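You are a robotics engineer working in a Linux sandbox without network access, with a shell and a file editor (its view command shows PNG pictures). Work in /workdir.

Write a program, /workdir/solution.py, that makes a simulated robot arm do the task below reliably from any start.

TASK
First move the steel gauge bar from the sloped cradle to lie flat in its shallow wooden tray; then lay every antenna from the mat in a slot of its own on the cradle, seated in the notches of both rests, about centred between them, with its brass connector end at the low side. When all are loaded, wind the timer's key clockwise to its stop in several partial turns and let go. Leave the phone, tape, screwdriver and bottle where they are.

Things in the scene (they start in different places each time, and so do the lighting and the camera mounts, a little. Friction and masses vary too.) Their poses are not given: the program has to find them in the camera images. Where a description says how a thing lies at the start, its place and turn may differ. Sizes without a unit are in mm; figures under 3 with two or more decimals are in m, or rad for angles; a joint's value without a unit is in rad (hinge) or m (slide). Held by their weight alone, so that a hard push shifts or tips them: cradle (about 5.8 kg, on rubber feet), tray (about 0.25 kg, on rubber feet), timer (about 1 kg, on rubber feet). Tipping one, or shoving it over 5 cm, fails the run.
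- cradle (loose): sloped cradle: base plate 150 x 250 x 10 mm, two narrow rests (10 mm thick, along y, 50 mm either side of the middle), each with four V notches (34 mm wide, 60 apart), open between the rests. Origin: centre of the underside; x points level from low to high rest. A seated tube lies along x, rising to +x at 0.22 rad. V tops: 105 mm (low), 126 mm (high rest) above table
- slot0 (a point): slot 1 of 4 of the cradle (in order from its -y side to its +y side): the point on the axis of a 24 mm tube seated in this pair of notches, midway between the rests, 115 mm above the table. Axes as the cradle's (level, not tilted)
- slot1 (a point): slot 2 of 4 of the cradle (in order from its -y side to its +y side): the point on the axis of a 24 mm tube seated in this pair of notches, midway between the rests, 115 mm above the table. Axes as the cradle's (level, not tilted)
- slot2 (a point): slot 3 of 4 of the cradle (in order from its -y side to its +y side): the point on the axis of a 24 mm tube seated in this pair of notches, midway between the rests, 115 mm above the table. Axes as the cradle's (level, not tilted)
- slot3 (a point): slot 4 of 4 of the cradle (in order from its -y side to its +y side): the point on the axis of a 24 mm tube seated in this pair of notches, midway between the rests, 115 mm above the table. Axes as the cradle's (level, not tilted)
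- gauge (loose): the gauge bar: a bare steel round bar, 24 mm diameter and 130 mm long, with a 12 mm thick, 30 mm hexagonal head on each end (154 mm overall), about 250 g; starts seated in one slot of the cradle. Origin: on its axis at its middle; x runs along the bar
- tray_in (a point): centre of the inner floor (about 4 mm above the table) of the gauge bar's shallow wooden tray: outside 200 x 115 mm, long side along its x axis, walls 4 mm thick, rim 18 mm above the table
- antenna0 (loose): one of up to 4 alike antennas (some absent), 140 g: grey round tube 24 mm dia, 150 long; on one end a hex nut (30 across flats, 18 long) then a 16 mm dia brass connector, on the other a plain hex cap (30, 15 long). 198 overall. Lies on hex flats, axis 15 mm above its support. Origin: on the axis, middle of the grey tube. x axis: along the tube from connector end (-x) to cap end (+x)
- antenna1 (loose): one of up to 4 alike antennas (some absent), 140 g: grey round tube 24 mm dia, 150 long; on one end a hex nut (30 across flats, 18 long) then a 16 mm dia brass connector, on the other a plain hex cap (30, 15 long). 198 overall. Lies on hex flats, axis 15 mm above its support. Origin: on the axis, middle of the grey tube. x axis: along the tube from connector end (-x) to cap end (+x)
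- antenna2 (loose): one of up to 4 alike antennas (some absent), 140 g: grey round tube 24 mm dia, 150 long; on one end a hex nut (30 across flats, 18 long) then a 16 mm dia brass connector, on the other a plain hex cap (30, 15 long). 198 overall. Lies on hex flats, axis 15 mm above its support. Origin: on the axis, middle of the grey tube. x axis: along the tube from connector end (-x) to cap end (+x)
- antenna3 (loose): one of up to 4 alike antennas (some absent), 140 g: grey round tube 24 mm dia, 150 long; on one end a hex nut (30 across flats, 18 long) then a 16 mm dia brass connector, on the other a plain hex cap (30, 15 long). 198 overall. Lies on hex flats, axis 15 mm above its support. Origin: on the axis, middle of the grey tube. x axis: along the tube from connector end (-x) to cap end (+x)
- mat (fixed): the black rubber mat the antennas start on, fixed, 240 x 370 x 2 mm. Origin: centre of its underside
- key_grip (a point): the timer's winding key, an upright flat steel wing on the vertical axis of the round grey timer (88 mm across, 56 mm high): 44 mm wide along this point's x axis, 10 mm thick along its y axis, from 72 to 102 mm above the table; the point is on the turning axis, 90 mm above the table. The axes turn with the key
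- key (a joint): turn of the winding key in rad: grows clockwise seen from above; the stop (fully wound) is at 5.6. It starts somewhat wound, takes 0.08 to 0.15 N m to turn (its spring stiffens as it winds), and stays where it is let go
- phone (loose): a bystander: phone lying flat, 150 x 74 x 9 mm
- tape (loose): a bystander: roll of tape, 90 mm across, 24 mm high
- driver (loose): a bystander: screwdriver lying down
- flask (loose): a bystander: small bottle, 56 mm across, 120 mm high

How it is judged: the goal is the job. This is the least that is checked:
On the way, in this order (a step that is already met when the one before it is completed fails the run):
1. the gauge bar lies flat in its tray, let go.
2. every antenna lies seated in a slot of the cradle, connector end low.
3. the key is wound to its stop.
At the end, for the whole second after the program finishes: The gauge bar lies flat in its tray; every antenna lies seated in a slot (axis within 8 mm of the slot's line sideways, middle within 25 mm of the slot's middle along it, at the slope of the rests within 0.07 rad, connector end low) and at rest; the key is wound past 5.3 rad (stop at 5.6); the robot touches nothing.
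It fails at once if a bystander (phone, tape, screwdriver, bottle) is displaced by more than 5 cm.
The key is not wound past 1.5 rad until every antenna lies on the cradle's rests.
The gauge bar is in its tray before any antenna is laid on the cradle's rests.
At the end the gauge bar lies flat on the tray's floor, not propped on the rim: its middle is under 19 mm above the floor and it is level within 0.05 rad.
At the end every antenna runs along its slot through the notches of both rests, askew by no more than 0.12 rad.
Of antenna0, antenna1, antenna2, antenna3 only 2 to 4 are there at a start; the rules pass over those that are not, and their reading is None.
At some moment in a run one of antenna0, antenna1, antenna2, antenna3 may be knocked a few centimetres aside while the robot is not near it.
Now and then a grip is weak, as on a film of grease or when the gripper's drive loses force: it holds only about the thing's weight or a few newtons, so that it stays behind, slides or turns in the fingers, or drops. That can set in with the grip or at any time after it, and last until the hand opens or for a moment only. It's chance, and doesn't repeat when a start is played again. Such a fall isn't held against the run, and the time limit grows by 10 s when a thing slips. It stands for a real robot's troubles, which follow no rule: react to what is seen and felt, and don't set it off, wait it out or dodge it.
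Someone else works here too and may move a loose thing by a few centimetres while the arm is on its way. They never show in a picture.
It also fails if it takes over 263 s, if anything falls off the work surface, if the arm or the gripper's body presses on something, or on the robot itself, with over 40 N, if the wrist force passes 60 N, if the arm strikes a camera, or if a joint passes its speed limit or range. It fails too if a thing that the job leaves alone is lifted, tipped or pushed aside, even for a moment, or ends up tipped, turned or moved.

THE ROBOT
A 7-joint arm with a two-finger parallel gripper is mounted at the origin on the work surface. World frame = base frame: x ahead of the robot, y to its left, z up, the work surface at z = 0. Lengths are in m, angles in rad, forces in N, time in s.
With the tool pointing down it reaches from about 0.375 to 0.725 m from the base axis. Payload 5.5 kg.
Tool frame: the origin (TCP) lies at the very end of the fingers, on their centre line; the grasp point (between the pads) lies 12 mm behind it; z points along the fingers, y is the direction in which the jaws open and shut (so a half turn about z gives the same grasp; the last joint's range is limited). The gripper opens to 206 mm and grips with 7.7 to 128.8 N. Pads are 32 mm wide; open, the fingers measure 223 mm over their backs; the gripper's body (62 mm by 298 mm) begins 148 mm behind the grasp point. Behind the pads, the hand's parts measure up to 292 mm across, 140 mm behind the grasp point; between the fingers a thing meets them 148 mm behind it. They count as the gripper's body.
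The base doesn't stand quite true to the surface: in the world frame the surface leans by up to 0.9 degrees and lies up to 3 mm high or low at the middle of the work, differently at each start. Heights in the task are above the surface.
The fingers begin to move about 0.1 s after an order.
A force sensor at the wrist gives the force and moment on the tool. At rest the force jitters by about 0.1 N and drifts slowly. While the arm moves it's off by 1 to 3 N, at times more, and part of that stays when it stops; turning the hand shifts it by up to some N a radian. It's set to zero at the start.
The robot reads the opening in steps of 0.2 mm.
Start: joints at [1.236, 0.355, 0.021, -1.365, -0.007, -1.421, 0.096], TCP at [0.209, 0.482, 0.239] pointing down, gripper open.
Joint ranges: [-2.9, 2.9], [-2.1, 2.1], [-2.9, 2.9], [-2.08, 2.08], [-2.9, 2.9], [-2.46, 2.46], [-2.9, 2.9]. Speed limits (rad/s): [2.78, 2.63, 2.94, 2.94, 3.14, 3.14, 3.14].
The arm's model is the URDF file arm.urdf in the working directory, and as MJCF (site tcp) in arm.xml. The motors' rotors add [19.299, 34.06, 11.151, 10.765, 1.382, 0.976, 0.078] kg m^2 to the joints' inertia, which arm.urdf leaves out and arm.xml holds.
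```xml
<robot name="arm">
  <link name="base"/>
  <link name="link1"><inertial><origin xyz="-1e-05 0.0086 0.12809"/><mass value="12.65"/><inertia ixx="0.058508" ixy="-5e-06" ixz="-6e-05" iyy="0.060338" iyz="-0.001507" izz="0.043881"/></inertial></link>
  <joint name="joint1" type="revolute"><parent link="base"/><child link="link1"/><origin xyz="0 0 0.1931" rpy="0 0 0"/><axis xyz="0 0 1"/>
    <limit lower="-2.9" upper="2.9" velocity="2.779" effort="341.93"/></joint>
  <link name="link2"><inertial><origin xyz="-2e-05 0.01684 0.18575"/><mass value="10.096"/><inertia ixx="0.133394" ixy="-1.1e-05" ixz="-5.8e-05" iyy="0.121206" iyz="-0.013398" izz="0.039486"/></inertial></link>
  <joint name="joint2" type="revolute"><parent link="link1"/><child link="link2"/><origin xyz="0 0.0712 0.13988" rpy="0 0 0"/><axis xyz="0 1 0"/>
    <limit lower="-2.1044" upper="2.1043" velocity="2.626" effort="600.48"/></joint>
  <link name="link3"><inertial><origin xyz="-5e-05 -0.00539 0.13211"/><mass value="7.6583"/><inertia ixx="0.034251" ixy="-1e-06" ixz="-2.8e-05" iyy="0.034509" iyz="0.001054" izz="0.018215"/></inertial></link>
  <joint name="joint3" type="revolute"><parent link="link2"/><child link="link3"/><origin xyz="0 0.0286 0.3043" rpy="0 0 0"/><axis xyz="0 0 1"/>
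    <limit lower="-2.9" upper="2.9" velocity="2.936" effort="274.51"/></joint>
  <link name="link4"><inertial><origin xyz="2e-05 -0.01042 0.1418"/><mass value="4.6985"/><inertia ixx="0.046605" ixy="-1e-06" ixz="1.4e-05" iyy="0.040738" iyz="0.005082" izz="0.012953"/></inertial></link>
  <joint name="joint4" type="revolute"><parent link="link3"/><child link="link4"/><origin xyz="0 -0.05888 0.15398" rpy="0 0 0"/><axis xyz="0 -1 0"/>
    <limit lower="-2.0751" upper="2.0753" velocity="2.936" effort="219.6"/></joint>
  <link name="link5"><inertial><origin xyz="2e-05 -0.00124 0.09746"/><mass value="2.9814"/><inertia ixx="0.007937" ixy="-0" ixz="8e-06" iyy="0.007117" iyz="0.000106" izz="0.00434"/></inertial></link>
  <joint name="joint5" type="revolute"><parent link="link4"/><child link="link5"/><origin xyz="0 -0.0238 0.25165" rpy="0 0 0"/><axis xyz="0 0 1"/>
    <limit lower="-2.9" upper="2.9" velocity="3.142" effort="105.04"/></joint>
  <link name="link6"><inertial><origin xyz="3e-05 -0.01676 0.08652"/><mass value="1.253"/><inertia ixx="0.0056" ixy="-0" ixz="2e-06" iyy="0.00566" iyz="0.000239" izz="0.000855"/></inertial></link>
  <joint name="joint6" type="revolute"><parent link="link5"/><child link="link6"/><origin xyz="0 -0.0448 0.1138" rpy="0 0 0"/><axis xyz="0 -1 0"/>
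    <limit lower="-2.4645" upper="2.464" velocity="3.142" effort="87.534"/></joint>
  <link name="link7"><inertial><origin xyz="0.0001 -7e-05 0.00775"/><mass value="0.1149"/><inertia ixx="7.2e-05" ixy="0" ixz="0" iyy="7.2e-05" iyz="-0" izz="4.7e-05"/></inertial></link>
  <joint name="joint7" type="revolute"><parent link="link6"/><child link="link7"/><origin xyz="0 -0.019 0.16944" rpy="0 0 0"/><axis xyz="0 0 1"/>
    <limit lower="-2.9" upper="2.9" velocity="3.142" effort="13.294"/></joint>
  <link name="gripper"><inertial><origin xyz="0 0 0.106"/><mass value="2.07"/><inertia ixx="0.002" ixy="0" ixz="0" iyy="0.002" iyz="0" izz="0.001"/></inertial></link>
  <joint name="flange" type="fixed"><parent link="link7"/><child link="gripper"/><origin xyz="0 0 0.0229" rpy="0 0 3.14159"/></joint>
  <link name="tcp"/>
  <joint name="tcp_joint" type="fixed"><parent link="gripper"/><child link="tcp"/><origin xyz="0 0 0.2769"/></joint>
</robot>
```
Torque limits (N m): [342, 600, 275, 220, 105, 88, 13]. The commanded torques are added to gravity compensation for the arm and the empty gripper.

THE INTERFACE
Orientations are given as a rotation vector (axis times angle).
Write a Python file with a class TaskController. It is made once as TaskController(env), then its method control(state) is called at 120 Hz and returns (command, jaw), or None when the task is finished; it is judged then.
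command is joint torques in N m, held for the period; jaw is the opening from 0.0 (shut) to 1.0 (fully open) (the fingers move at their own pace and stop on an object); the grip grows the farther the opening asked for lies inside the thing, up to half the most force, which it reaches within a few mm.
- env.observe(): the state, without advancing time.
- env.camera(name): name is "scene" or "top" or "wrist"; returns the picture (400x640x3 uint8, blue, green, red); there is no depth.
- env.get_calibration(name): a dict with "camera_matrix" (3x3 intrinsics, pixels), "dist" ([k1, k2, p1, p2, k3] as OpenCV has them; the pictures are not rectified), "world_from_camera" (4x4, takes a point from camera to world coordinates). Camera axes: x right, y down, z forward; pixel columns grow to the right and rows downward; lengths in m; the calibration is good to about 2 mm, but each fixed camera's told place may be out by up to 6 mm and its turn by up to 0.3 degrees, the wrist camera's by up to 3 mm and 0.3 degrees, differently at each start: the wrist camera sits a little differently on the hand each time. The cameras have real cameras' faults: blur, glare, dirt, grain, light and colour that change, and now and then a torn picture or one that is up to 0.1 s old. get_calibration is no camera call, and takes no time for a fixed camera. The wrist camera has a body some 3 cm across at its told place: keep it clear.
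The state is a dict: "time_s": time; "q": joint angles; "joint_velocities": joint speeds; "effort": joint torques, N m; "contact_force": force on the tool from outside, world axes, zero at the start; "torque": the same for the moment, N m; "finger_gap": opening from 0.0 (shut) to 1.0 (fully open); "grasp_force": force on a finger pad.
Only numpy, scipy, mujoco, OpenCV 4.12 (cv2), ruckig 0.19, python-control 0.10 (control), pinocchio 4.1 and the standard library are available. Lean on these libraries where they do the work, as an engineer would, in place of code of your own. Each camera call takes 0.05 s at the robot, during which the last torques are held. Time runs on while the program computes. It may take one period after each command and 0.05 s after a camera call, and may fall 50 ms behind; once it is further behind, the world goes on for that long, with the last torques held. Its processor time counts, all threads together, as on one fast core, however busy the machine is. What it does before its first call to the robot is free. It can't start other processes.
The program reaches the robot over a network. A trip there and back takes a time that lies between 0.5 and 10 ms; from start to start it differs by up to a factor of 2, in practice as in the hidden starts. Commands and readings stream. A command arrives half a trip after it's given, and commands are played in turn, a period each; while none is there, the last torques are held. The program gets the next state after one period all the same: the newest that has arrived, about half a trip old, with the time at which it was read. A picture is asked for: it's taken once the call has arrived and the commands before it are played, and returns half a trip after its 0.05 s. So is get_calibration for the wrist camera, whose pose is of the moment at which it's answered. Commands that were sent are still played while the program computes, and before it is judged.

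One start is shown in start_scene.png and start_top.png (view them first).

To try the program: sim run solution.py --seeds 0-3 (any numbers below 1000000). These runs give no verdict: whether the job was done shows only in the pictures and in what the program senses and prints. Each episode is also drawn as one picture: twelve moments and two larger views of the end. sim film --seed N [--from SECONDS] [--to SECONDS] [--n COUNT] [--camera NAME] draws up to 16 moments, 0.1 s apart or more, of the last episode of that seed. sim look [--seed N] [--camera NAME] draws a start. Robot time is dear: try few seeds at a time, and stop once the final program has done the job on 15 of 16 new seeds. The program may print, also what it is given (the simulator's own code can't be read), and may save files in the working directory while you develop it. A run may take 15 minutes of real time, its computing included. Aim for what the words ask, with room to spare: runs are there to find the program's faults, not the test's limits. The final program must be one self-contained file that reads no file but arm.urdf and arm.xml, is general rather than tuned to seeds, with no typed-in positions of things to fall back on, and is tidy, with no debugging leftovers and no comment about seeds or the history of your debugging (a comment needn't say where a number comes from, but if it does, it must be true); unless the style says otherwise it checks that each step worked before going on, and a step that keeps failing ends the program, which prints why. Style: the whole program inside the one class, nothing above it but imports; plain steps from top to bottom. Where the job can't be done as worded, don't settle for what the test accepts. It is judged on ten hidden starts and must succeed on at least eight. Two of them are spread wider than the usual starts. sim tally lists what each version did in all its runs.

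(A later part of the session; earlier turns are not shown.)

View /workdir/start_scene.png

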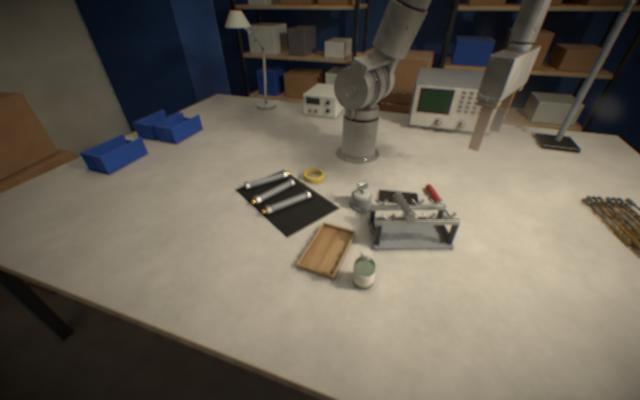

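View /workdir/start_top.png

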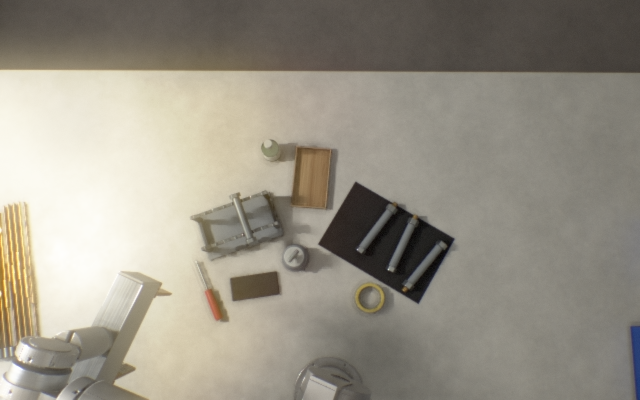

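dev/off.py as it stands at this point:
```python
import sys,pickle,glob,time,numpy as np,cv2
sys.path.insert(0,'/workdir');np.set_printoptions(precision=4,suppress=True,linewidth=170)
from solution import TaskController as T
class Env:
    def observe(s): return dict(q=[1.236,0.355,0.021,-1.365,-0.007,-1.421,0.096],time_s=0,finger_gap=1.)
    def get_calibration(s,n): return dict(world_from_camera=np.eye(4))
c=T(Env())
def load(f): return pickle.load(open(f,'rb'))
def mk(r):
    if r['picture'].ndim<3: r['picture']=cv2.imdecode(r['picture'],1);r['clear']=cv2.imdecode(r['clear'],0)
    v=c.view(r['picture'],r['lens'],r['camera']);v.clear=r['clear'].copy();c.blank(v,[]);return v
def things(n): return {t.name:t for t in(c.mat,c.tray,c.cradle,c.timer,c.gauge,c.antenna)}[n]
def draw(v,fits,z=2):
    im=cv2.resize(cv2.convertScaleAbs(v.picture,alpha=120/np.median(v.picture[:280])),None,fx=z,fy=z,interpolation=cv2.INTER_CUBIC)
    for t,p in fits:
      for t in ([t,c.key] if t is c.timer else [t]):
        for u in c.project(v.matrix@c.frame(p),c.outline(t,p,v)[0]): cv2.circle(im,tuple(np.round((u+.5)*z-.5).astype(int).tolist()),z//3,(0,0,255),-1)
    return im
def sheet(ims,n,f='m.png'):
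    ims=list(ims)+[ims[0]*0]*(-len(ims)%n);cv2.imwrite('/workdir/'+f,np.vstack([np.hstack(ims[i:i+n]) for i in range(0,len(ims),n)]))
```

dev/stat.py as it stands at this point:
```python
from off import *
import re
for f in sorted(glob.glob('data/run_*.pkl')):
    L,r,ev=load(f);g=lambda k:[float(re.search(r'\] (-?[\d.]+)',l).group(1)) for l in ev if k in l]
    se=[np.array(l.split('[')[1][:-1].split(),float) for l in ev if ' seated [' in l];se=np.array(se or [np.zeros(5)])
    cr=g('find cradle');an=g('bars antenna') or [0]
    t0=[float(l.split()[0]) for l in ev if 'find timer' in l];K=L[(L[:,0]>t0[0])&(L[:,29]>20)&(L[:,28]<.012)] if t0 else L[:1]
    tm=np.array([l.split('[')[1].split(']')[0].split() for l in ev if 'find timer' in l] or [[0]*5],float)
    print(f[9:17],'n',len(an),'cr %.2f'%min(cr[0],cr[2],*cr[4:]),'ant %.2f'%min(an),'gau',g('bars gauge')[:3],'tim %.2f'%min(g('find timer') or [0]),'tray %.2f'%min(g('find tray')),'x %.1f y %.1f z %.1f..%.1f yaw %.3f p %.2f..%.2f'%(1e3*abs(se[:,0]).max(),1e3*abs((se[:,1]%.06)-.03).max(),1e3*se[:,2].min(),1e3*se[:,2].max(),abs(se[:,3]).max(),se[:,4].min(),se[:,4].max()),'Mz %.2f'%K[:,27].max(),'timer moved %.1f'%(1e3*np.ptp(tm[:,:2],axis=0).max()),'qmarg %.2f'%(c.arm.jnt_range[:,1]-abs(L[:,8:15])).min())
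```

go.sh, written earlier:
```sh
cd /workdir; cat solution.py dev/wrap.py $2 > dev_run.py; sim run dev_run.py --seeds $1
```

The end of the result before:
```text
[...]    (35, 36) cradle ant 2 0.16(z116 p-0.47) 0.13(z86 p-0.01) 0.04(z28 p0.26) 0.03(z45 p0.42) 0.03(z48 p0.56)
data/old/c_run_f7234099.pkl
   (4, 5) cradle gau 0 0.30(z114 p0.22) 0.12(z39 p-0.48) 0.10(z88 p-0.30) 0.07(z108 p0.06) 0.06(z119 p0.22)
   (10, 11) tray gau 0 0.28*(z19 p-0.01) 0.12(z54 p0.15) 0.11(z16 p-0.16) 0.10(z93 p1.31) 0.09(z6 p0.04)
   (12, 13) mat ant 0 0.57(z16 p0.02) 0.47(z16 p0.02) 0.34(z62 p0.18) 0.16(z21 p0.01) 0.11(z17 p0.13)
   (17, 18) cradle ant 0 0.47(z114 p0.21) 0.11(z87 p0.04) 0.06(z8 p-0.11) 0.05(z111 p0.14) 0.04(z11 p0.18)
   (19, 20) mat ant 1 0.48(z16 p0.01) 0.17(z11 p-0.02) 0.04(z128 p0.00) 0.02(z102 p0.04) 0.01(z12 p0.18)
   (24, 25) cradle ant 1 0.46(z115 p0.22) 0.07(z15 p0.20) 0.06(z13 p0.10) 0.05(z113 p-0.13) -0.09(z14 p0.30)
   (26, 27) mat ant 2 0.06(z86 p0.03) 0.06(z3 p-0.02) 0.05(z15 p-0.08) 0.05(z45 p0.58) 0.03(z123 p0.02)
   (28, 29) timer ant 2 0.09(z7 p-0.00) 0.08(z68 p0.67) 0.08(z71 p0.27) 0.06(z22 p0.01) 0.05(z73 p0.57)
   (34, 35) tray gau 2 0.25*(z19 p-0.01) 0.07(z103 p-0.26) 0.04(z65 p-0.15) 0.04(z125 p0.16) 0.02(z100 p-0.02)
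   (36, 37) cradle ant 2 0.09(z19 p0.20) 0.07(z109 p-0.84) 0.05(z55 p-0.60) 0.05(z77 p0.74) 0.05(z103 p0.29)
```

```bash
cd /workdir; sed -i 's/    def say(s,t): super().say(t); s.dbg(.SAY.,t)/    def say(s,t):\n        super().say(t); s.dbg("SAY",t); open(f"data\/run_{s.tag}.txt","w").write("\\n".join(s.ev)+"\\n")/' dev/wrap.py; cat > dev/stop.py <<'E'
_W=TaskController
class TaskController(_W):
    def wind_key(s,*a):
        raise RuntimeError('dev stop')
        yield
E
sh dev/go.sh 40 dev/stop.py; sh dev/go.sh 7 dev/stop.py; sed -n '/lies in its tray/,$p' data/run_255a5210.txt | grep -v "  bar"| cut -c1-220
```

```text
seed 40: ran (87.55 s, 9.62 s of it while the program computed)
  peaks (forces smoothed over 0.04 s; joint_speed as a share of its limit): {'wrist_N': 5.73, 'joint_speed': 0.64}; upsets: ['antenna2 knocked at 18.2 s']
  printed:
    tag 255a5210
      29.0 s  the gauge bar lies in its tray
      33.1 s  0 of 2 antennas are seated
      36.3 s  there is no room for a finger beside the antenna
      44.1 s  0 of 2 antennas are seated
      65.1 s  1 of 2 antennas are seated
      85.4 s  2 of 2 antennas are seated
      85.4 s  stopped: dev stop
seed 40 drawn, picture: /workdir/pics/film_66_40.png
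1 run
seed 7: ran (144.64 s, 14.55 s of it while the program computed)
  peaks (forces smoothed over 0.04 s; joint_speed as a share of its limit): {'wrist_N': 8.99, 'joint_speed': 0.64}; upsets: ['antenna1 knocked at 29.2 s']
  printed:
    tag 44094f07
      28.6 s  the gauge bar lies in its tray
      33.1 s  0 of 4 antennas are seated
      40.3 s  the antenna slipped out of the hand
      44.1 s  0 of 4 antennas are seated
      65.4 s  1 of 4 antennas are seated
      85.9 s  2 of 4 antennas are seated
      89.1 s  there is no room for a finger beside the antenna
      97.1 s  2 of 4 antennas are seated
     120.3 s  3 of 4 antennas are seated
     142.6 s  4 of 4 antennas are seated
     142.6 s  stopped: dev stop
seed 7 drawn, picture: /workdir/pics/film_67_7.png
1 run
  29.0 SAY the gauge bar lies in its tray
  33.1 find mat [ 0.5397 -0.3533 -0.0024  0.0295  0.    ] 0.678 [12, 13]
  33.1 bars antenna [ 0.5554 -0.3734  0.0198  6.185  -0.0232] 0.463 [12, 13]
  33.1 bars antenna [ 0.5376 -0.4056  0.0192  6.2013  0.0086] 0.438 [12, 13]
  33.1 SAY 0 of 2 antennas are seated
  33.1 grip {'merit': np.float64(-0.011736379405219861), 'offset': np.float64(0.0), 'gap': np.float64(0.029), 'cramped': np.True_, 'free_side': np.int64(-1)}
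  36.3 find antenna [ 0.5386 -0.4066  0.0192  6.2049  0.0086] 0.507 [14]
  36.3 SAY there is no room for a finger beside the antenna
  38.6 move stopped [ 0.5381 -0.4116  0.0234 -0.0783  0.0086  0.    ] goal [ 0.5382 -0.4116  0.0162 -0.0783  0.0086] F [1.0356 2.7749 3.9436] M [ 1.007  -0.301  -0.0255]
  44.1 find mat [ 0.5397 -0.3535 -0.0024  0.0295  0.    ] 0.685 [15, 16]
  44.1 bars antenna [ 0.5554 -0.3736  0.0197  6.1842 -0.0217] 0.495 [15, 16]
  44.1 bars antenna [ 0.5365 -0.423   0.0193  6.1946 -0.0175] 0.458 [15, 16]
  44.1 SAY 0 of 2 antennas are seated
  44.1 grip {'merit': np.float64(0.008960100096706764), 'offset': np.float64(0.0), 'gap': np.float64(0.042), 'cramped': np.False_, 'free_side': np.int64(-1)}
  47.5 find antenna [ 0.5365 -0.4241  0.0193  6.2002 -0.0175] 0.421 [17]
  51.7 hold False 1 -0.000 0.011 0.00 antenna [ 0.5365 -0.4241  0.201  -0.0829 -0.0175] 0.0 [18]
  54.8 hold False 1 -0.000 0.011 0.00 antenna [0.6743 0.2497 0.183  0.0259 0.22  ] 0.0 [19]
  54.8 find cradle [ 0.6782  0.1606 -0.002   0.029   0.    ] 0.269 [19]
  57.8 move stopped [0.678  0.2506 0.1011 0.029  0.22   0.    ] goal [0.678  0.2506 0.0903 0.029  0.22  ] F [-0.3473  2.118   3.6021] M [0.7297 0.5906 0.0315]
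  61.6 find cradle [ 0.6765  0.1597 -0.0018  0.0286  0.    ] 0.201 [20, 21]
  61.6 seated [ 0.0012  0.0916  0.1111 -0.0007  0.1983]
  61.6 astray []
  65.1 find mat [ 0.5397 -0.3535 -0.0024  0.0295  0.    ] 0.686 [22, 23]
  65.1 bars antenna [ 0.5556 -0.3736  0.0201  6.1821 -0.0281] 0.479 [22, 23]
  65.1 SAY 1 of 2 antennas are seated
  65.1 grip {'merit': np.float64(0.009049999999999999), 'offset': np.float64(0.0), 'gap': np.float64(0.05), 'cramped': np.False_, 'free_side': np.int64(-1)}
  68.3 find antenna [ 0.5559 -0.374   0.0201  6.1887 -0.0281] 0.52 [24]
  72.6 hold False 1 -0.000 0.011 0.00 antenna [ 0.5559 -0.374   0.201  -0.0945 -0.0281] 0.0 [25]
  75.4 hold False 1 -0.000 0.011 0.00 antenna [0.6756 0.1897 0.1832 0.0286 0.22  ] 0.0 [26]
  75.4 find cradle [ 0.6772  0.1594 -0.0018  0.0294  0.    ] 0.254 [26]
  78.0 move stopped [0.6787 0.1894 0.1042 0.0294 0.22   0.    ] goal [0.6787 0.1894 0.1025 0.0294 0.22  ] F [-0.0857  4.0477  2.7481] M [1.2383 0.6524 0.0595]
  81.8 find cradle [ 0.6764  0.1597 -0.0021  0.0283  0.    ] 0.237 [27, 28]
  81.8 seated [ 0.0012  0.0915  0.1115 -0.001   0.2046]
  81.8 seated [-0.0002  0.0313  0.1133 -0.0036  0.2096]
  81.8 astray []
  85.4 find mat [ 0.5396 -0.3535 -0.0024  0.0296  0.    ] 0.693 [29, 30]
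  85.4 SAY 2 of 2 antennas are seated
  85.4 SAY stopped: dev stop
```

```bash
cd /workdir; cat > dev/t11.py <<'E'
from off import *
for z,pitch in((0.006,0),(0.10,.22),(0.10,-.22),(0.078,0)):
  print('z',z,'pitch',pitch)
  for r in (.28,.30,.33,.36,.40,.7,.74,.77,.80,.83):
    print('  r',r,''.join('.' if c.plan(np.array([r,0,z+.07,y,pitch]),np.array([r,0,z,y,pitch]))[0]<np.inf else 'X' for y in np.arange(-3.14,3.14,.26)))
E
python dev/t11.py; cat dev/t2.py; python dev/stat.py 2>&1 | tail -20
```

```text
z 0.006 pitch 0
  r 0.28 XXXXXXXXXXXXXXXXXXXXXXXXX
  r 0.3 X...................XXXXX
  r 0.33 ......................XXX
  r 0.36 ......................XX.
  r 0.4 .......................X.
  r 0.7 .........................
  r 0.74 .........................
  r 0.77 XXX.....................X
  r 0.8 XXXXXXXXXXXXXXXXXXXXXXXXX
  r 0.83 XXXXXXXXXXXXXXXXXXXXXXXXX
z 0.1 pitch 0.22
  r 0.28 .......XXXXXXXXXX........
  r 0.3 ........XXXXXXXXX........
  r 0.33 .........XXXXXXX.........
  r 0.36 ...........XXX...........
  r 0.4 .........................
  r 0.7 XXX...................XXX
  r 0.74 XXXXX...............XXXXX
  r 0.77 XXXXXXX............XXXXXX
  r 0.8 XXXXXXXX.........XXXXXXXX
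  r 0.83 XXXXXXXXX.......XXXXXXXXX
z 0.1 pitch -0.22
  r 0.28 XXXXX..............XXXXXX
  r 0.3 XXXXX...............XXXXX
  r 0.33 XXX..................XXXX
  r 0.36 XX.....................XX
  r 0.4 X......................XX
  r 0.7 ..........XXXXXX.........
  r 0.74 ........XXXXXXXXX........
  r 0.77 ......XXXXXXXXXXXXX......
  r 0.8 .....XXXXXXXXXXXXXXX.....
  r 0.83 ....XXXXXXXXXXXXXXXXX....
z 0.078 pitch 0
  r 0.28 XX...................XXXX
  r 0.3 X....................XXXX
  r 0.33 .......................XX
  r 0.36 .........................
  r 0.4 .........................
  r 0.7 .........................
  r 0.74 .........................
  r 0.77 XXX.....................X
  r 0.8 XXXXXXXXXXXXXXXXXXXXXXXXX
  r 0.83 XXXXXXXXXXXXXXXXXXXXXXXXX
from off import *
fs=sorted(glob.glob('data/full/*'))+sorted(glob.glob('data/short/*'));o=[]
import builtins,solution
def mx(x,*a,**k):
    if 'key' in k and isinstance(x,list) and x and isinstance(x[0],tuple) and len(x[0])==2 and np.isscalar(x[0][0]):
        y=sorted(x,key=lambda f:-f[0]);n=[f[0] for f in y if np.linalg.norm(f[1][:2]-y[0][1][:2])>.04]+[0]
        print('%.2f/%.2f'%(y[0][0],n[0]),y[0][1][[0,1,3]].round(2),end=' | ')
    return builtins.max(x,*a,**k)
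solution.max=mx
for f in fs:
    r=load(f)[1];vs=[mk(r[1]),mk(r[2])];t=time.time();fit=[]
    for th in(c.mat,c.tray,c.cradle,c.timer):
        c.find_on_table(th,vs);c.hide(vs[0],th,th.pose);fit.append((th,th.pose))
    print(round(time.time()-t,1));o.append(cv2.resize(draw(vs[0],fit)[200:680,340:1100],None,fx=.5,fy=.5,interpolation=cv2.INTER_AREA))
sheet(o,5)
255a5210 n 5 cr 0.20 ant 0.44 gau [0.314, 0.305] tim 0.00 tray 0.59 x 1.2 y 1.6 z 111.1..113.3 yaw 0.004 p 0.20..0.21 Mz -0.00 timer moved 0.0 qmarg 0.53
44094f07 n 16 cr 0.19 ant 0.39 gau [0.31, 0.347] tim 0.00 tray 0.52 x 1.7 y 1.1 z 113.2..115.8 yaw 0.004 p 0.22..0.23 Mz 0.00 timer moved 0.0 qmarg 0.21
444c4363 n 3 cr 0.19 ant 0.51 gau [0.392, 0.316, 0.304] tim 0.32 tray 0.49 x 9.7 y 0.3 z 113.6..115.3 yaw 0.006 p 0.22..0.23 Mz 0.44 timer moved 1.1 qmarg 0.22
574c1900 n 6 cr 0.21 ant 0.49 gau [0.41, 0.321, 0.302] tim 0.37 tray 0.59 x 9.5 y 2.0 z 109.4..112.8 yaw 0.002 p 0.21..0.23 Mz 0.39 timer moved 4.7 qmarg 0.22
```

```bash
cd /workdir; python dev/t2.py 2>&1 | cut -c1-190
```

View /workdir/m.png

```text
1.03/0.67 [ 0.57 -0.31 -0.32] | 1.17/0.48 [ 0.57 -0.02  0.  ] | 0.30/0.16 [0.65 0.22 0.39] | 0.67/0.25 [ 0.4   0.12 -0.01] | 1.8
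0.98/0.66 [ 0.47 -0.28  0.23] | 1.14/0.76 [ 0.67 -0.07 -0.  ] | 0.32/0.23 [0.64 0.14 0.24] | 0.50/0.28 [ 0.5   0.06 -0.03] | 1.7
1.10/0.77 [ 0.48 -0.22 -0.04] | 1.12/0.66 [ 0.71  0.04 -0.04] | 0.42/0.20 [0.46 0.32 0.31] | 0.55/0.28 [ 0.52  0.12 -0.03] | 1.6
1.08/0.80 [ 0.61 -0.27 -0.37] | 1.22/0.66 [0.67 0.01 0.  ] | 0.30/0.20 [0.5  0.2  0.03] | 0.54/0.25 [ 0.45 -0.09  0.01] | 1.7
1.10/0.83 [ 0.54 -0.41 -0.51] | 1.15/0.53 [ 0.61 -0.12 -0.07] | 0.38/0.16 [0.56 0.29 0.31] | 0.59/0.35 [ 0.46 -0.14  0.04] | 1.6
1.00/0.67 [ 0.47 -0.38 -0.45] | 1.18/0.63 [ 0.66  0.02 -0.04] | 0.42/0.15 [0.51 0.24 0.09] | 0.64/0.27 [ 0.56 -0.11  0.02] | 1.8
0.99/0.63 [ 0.5  -0.31 -0.57] | 1.07/0.45 [ 0.71 -0.08 -0.04] | 0.31/0.16 [0.66 0.19 0.11] | 0.62/0.26 [ 0.54 -0.05  0.  ] | 1.8
1.06/0.74 [ 0.5  -0.4  -0.56] | 1.15/0.57 [ 0.71 -0.09 -0.03] | 0.39/0.17 [0.54 0.12 0.04] | 0.67/0.33 [ 0.41 -0.12 -0.  ] | 1.8
0.95/0.64 [ 0.5  -0.38 -0.58] | 1.10/0.59 [ 0.71 -0.11 -0.06] | 0.37/0.22 [0.55 0.16 0.04] | 0.54/0.30 [ 0.46 -0.06 -0.  ] | 1.8
1.12/0.81 [ 0.46 -0.4  -0.13] | 1.14/0.49 [ 0.68 -0.07  0.06] | 0.43/0.23 [0.59 0.17 0.15] | 0.63/0.33 [ 0.45 -0.1  -0.01] | 1.7
1.10/0.69 [ 0.5  -0.35  0.02] | 0.89/0.45 [ 0.69  0.05 -0.07] | 0.33/0.19 [0.6  0.29 0.26] | 0.64/0.39 [ 0.45 -0.05  0.  ] | 1.7
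1.15/0.86 [ 0.44 -0.23 -0.34] | 1.18/0.66 [ 0.68  0.03 -0.01] | 0.42/0.17 [0.43 0.27 0.01] | 0.56/0.29 [ 0.5   0.07 -0.04] | 1.7
0.96/0.73 [ 0.48 -0.18  0.05] | 1.21/0.63 [ 0.71 -0.07  0.  ] | 0.35/0.15 [0.48 0.3  0.02] | 0.61/0.32 [ 0.55  0.11 -0.06] | 1.6
1.05/0.71 [ 0.45 -0.36 -0.53] | 1.03/0.50 [ 0.68 -0.11 -0.07] | 0.35/0.15 [0.68 0.18 0.35] | 0.62/0.33 [ 0.51 -0.11  0.01] | 1.7
1.03/0.64 [ 0.51 -0.32 -0.12] | 1.11/0.56 [ 0.68 -0.07  0.07] | 0.34/0.19 [0.64 0.19 0.19] | 0.57/0.31 [0.43 0.01 0.01] | 1.7
0.96/0.63 [ 0.53 -0.39 -0.46] | 1.11/0.52 [ 0.59 -0.09  0.02] | 0.40/0.19 [0.56 0.27 0.14] | 0.63/0.30 [ 0.43  0.02 -0.01] | 1.7
1.15/0.71 [ 0.58 -0.32 -0.61] | 1.17/0.50 [0.72 0.01 0.  ] | 0.34/0.12 [0.54 0.22 0.07] | 0.58/0.31 [ 0.51 -0.06  0.  ] | 1.7
1.18/0.68 [ 0.53 -0.38 -0.35] | 1.19/0.79 [0.72 0.07 0.02] | 0.36/0.19 [0.48 0.18 0.03] | 0.67/0.25 [ 0.52 -0.11 -0.02] | 1.6
1.14/0.83 [ 0.45 -0.38 -0.31] | 1.07/0.59 [ 0.59 -0.11  0.  ] | 0.38/0.20 [0.47 0.17 0.13] | 0.58/0.42 [ 0.42 -0.04 -0.03] | 1.7
1.07/0.73 [ 0.45 -0.31 -0.52] | 1.16/0.40 [ 0.68 -0.1   0.07] | 0.37/0.15 [0.62 0.28 0.15] | 0.52/0.35 [ 0.45  0.09 -0.02] | 1.8
1.13/0.71 [ 0.47 -0.2  -0.32] | 1.17/0.49 [0.67 0.05 0.06] | 0.43/0.22 [0.61 0.26 0.02] | 0.57/0.36 [0.43 0.14 0.02] | 1.7
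1.05/0.62 [ 0.63 -0.24 -0.51] | 1.11/0.70 [0.69 0.07 0.03] | 0.42/0.17 [0.57 0.32 0.03] | 0.67/0.37 [ 0.5  -0.03 -0.02] | 1.7
1.17/0.80 [ 0.59 -0.34 -0.11] | 1.10/0.45 [ 0.68 -0.09  0.01] | 0.36/0.27 [0.66 0.13 0.11] | 0.65/0.25 [ 0.5  -0.09 -0.01] | 1.6
1.22/0.79 [ 0.43 -0.39  0.03] | 1.14/0.67 [ 0.65 -0.1   0.03] | 0.32/0.13 [0.68 0.14 0.14] | 0.64/0.32 [ 0.46 -0.07  0.01] | 1.7
1.06/0.80 [ 0.49 -0.4  -0.68] | 1.14/0.62 [ 0.68  0.08 -0.02] | 0.37/0.18 [0.53 0.29 0.28] | 0.64/0.28 [ 0.46  0.06 -0.04] | 1.7
0.92/0.74 [ 0.45 -0.3   0.21] | 1.09/0.48 [ 0.71 -0.1   0.05] | 0.36/0.10 [0.55 0.16 0.02] | 0.64/0.30 [ 0.46 -0.03 -0.01] | 1.7
0.96/0.68 [ 0.45 -0.27  0.12] | 1.23/0.50 [ 0.66 -0.05  0.03] | 0.38/0.21 [0.56 0.23 0.26] | 0.62/0.34 [0.43 0.08 0.05] | 2.0
0.96/0.67 [ 0.53 -0.33 -0.29] | 1.11/0.59 [ 0.62 -0.04 -0.01] | 0.43/0.18 [0.57 0.34 0.2 ] | 0.70/0.36 [ 0.42 -0.08  0.01] | 2.3
1.08/0.67 [ 0.6  -0.32  0.24] | 1.10/0.58 [0.66 0.03 0.03] | 0.38/0.15 [0.5  0.26 0.25] | 0.67/0.26 [ 0.45 -0.02  0.03] | 2.4
1.25/0.78 [ 0.61 -0.29  0.16] | 1.19/0.56 [ 0.68  0.06 -0.03] | 0.37/0.19 [0.49 0.3  0.04] | 0.62/0.24 [ 0.51 -0.05  0.01] | 2.3
1.06/0.70 [ 0.58 -0.31 -0.47] | 1.16/0.66 [ 0.67  0.01 -0.05] | 0.41/0.22 [0.61 0.29 0.13] | 0.58/0.22 [0.45 0.01 0.  ] | 2.3
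1.14/0.82 [ 0.59 -0.33 -0.37] | 1.12/0.70 [ 0.64 -0.05 -0.07] | 0.37/0.16 [0.55 0.23 0.1 ] | 0.59/0.32 [ 0.45 -0.1   0.02] | 2.1
1.18/0.74 [ 0.46 -0.38 -0.37] | 1.19/0.66 [ 0.63 -0.06 -0.04] | 0.40/0.19 [0.5  0.16 0.21] | 0.67/0.28 [ 0.42 -0.09  0.05] | 2.1
1.13/0.77 [ 0.54 -0.38 -0.55] | 1.19/0.51 [ 0.6  -0.03  0.05] | 0.33/0.19 [0.62 0.19 0.11] | 0.63/0.37 [ 0.42 -0.13  0.  ] | 2.3
```

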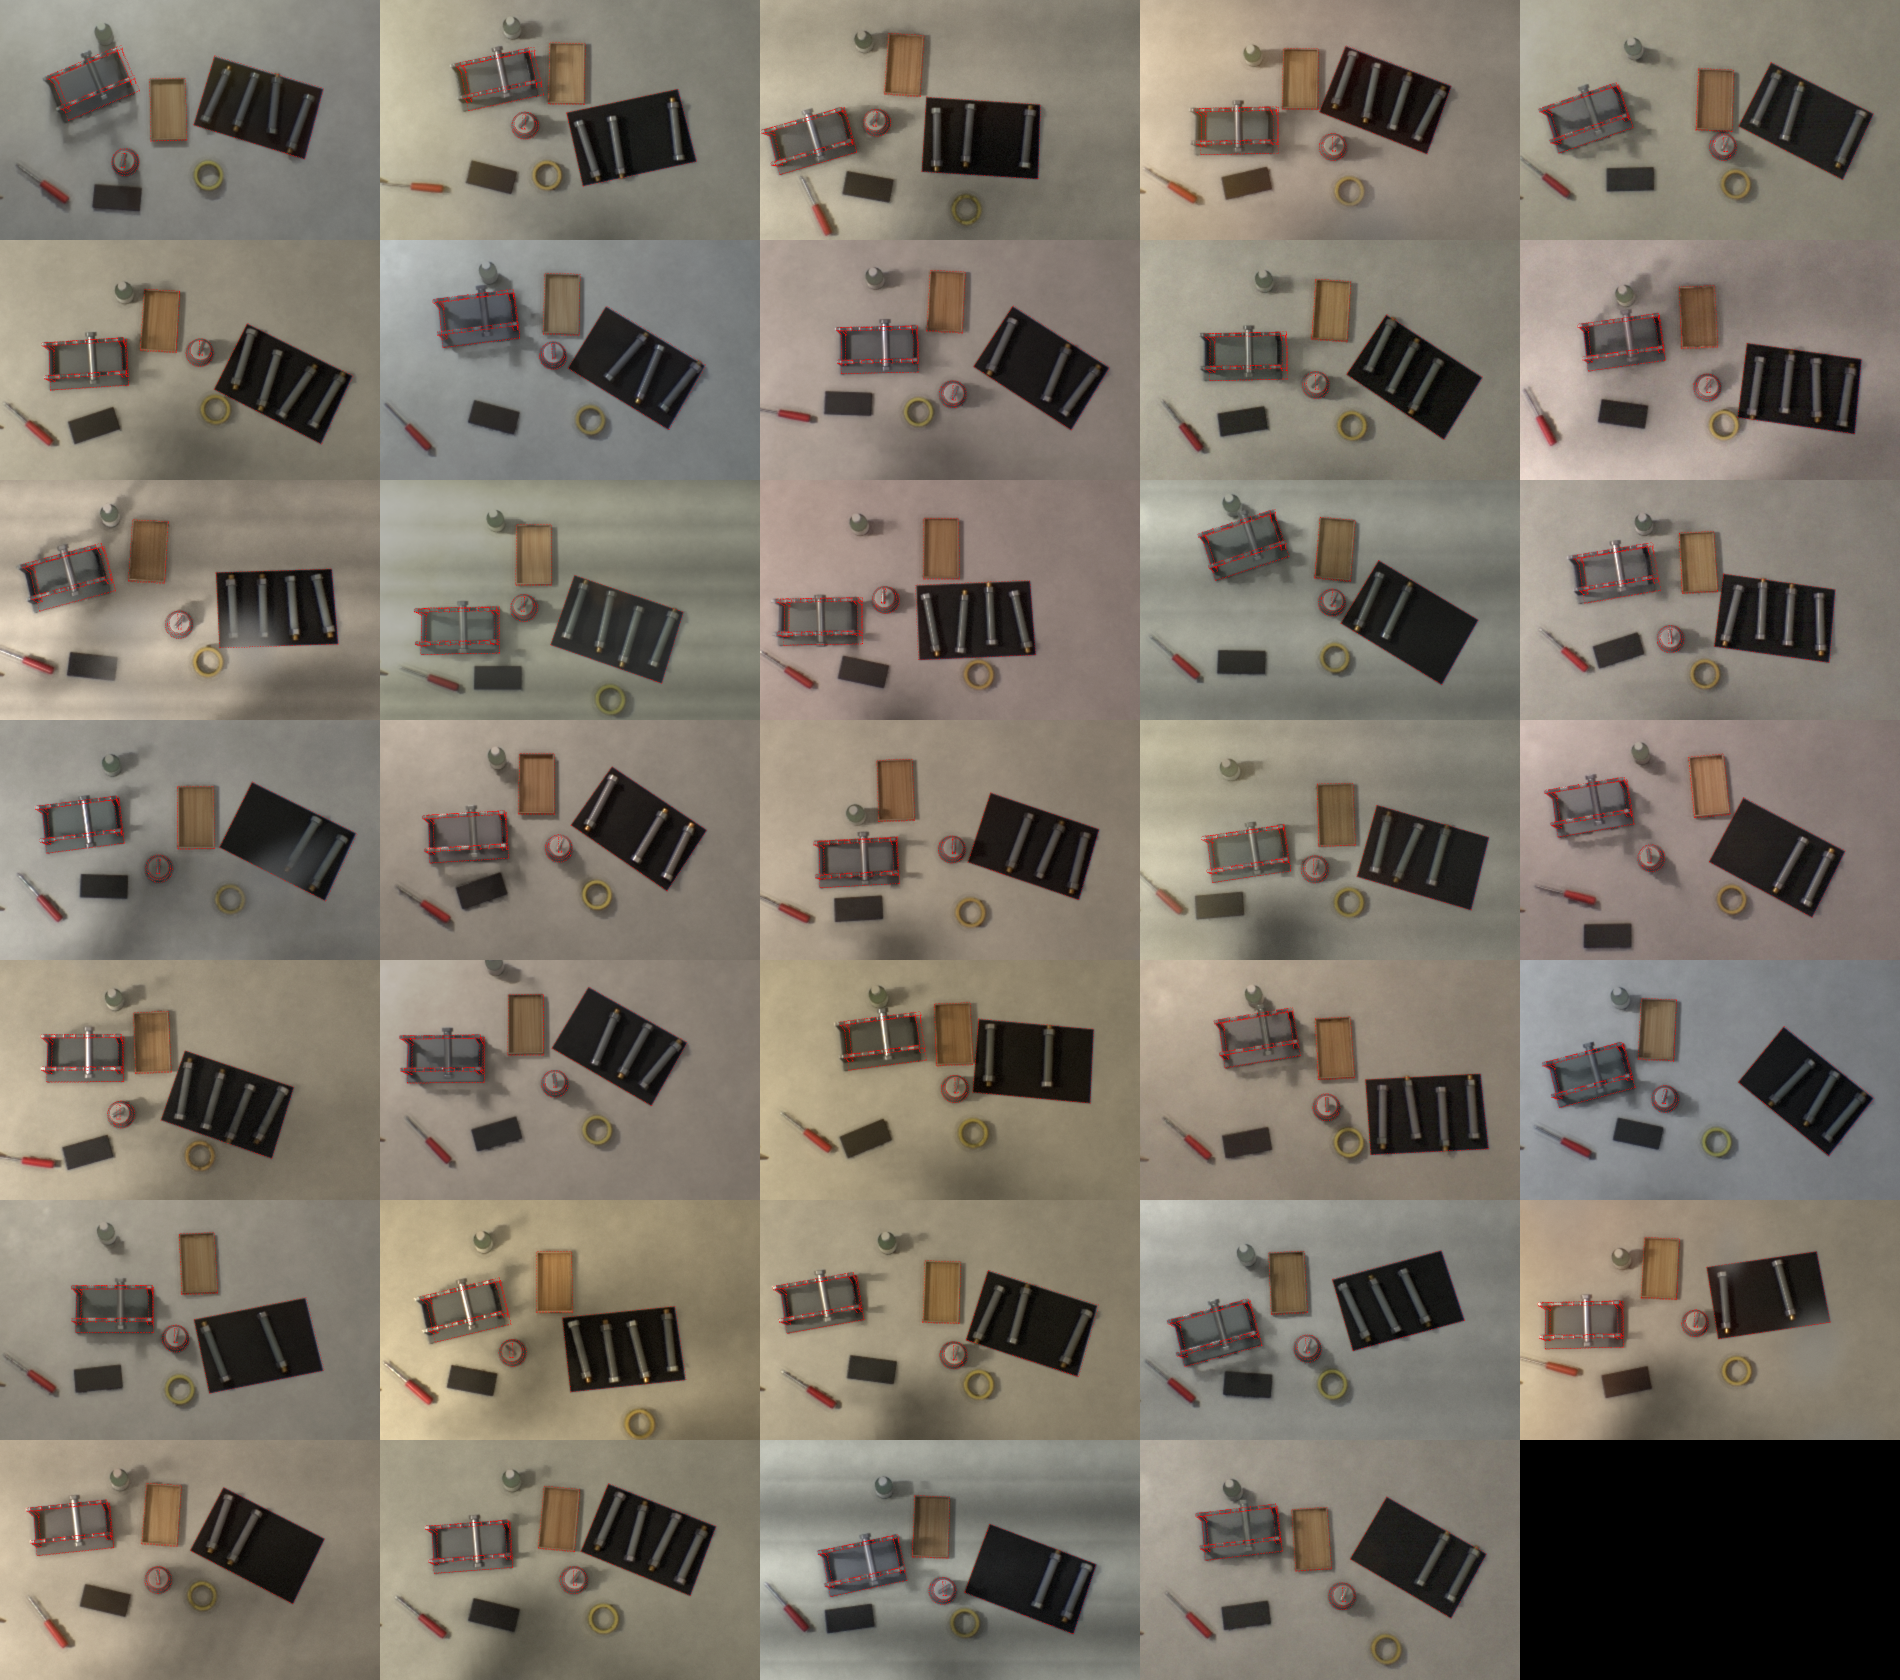

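```bash
cd /workdir; awk 'length>100{print FILENAME":"FNR": "length": "$0}' solution.py; python -m pyflakes solution.py 2>&1 | head; grep -n "#" solution.py | grep -v -- "-----"
```

```text
solution.py:71: 102:         """Antennas that lie badly on the cradle come first, then lost ones, then those on the mat."""
solution.py:181: 103:         """Feels with one fingertip into the groove beside a bar and rakes the bar to its free side."""
solution.py:199: 102:                                          (-0.008, -0.003, 0.002, 0.01, *np.arange(0.02, 0.13, 0.01))))
solution.py:275: 101:         """Corrects the hold if the bar has clearly slid or turned in the fingers; True if it has."""
solution.py:284: 101:                    if abs(other.along - hold.along) < 0.005 and abs(other.pitch - hold.pitch) < 0.16)
solution.py:338: 101:             self.pose = self.pose + self.PERIOD * np.array([*drift.clip(-0.004, 0.004), -rate, 0, 0])
solution.py:370: 105:                 pose, _ = max((self.find(self.cradle, self.cradle.pose + (0, 0, 0, yaw, 0), [view], 0.06)
solution.py:372: 102:                 self.cradle.pose, score = self.refine(self.cradle, pose, [view], [0, 1, 2, 3], (1, 0))
solution.py:392: 106:                          + (colour if thing is self.tray else -2 * colour * (thing is self.timer)), pose))
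solution.py:425: 103:         self.waiting = [bar for bar, score in self.find_bars(self.antenna, views, self.mat.pose, False)
solution.py:470: 106:         return (abs(self.relative(self.mat.pose, bar)[:3]) < (0.12 + margin, 0.185 + margin, 0.035)).all()
solution.py:490: 103:         settled = [(self.antenna, self.compose(self.cradle.pose, bar)) for bar in self.seated.values()]
solution.py:527: 103:                 cv2.circle(known, (int(u), int(v)), 2, (direction / np.hypot(*direction)).tolist(), -1)
solution.py:611: 105:                                     self.box((-21, 21), (side * half, side * (half + 16)), (140, 141))]))
solution.py:664: 105:         step = self.project(matrix, points + 0.001 * thing.tangents[keep]) - self.project(matrix, points)
solution.py:707: 109:                 return -sum(np.vdot(self.sample(view.edges[blur], self.project(view.matrix @ frame, points)),
solution.py:708: 103:                                     directions) for view, (points, directions) in zip(views, outlines))
solution.py:725: 107:         free = [0, 1] + [2] * (len(views) > 1 and thing is not self.tray) + [3] * (thing is not self.timer)
solution.py:804: 101:                               *normals[face], *normals[other], length / count] for i in range(count)]
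solution.py:877: 103:                 return q if q[3] < -0.15 and (abs(q) < self.arm.jnt_range[:, 1] - 0.04).all() else None
solution.py:989: 102:         """Settles, then leaves the arm to its joints' friction while the program looks and thinks."""
23:    BANDWIDTH = np.array([24, 24, 24, 24, 30, 30, 34.0])    # rad/s
24:    FRICTION = np.array([15, 28, 9, 9, 4.2, 4.2, 0.45])     # N m, fed forward
30:    TRAVEL_HEIGHT = 0.19    # of the fingertips; a held bar then clears everything
31:    GRIP_DEPTH = 0.011      # of a bar's axis behind the fingertips
34:    PRESS = 20.0            # N, down on the timer while its key is turned
35:    STOP_TORQUE = 0.25      # N m, well above what the key's spring takes
262:                # The fingers are over a rest, so the bar is let go just above its notches.
509:            # Fitted again, now that the edges of the plainer bars are out of the views.
1049:        self.table = 0.0         # height of the surface
1050:        self.whereabouts = None  # where a bar was last known to be
1051:        self.count = 0           # antennas in all
1052:        self.waiting = []        # poses of the loose antennas
1053:        self.seated = {}         # poses of the seated antennas on the cradle, by slot
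```

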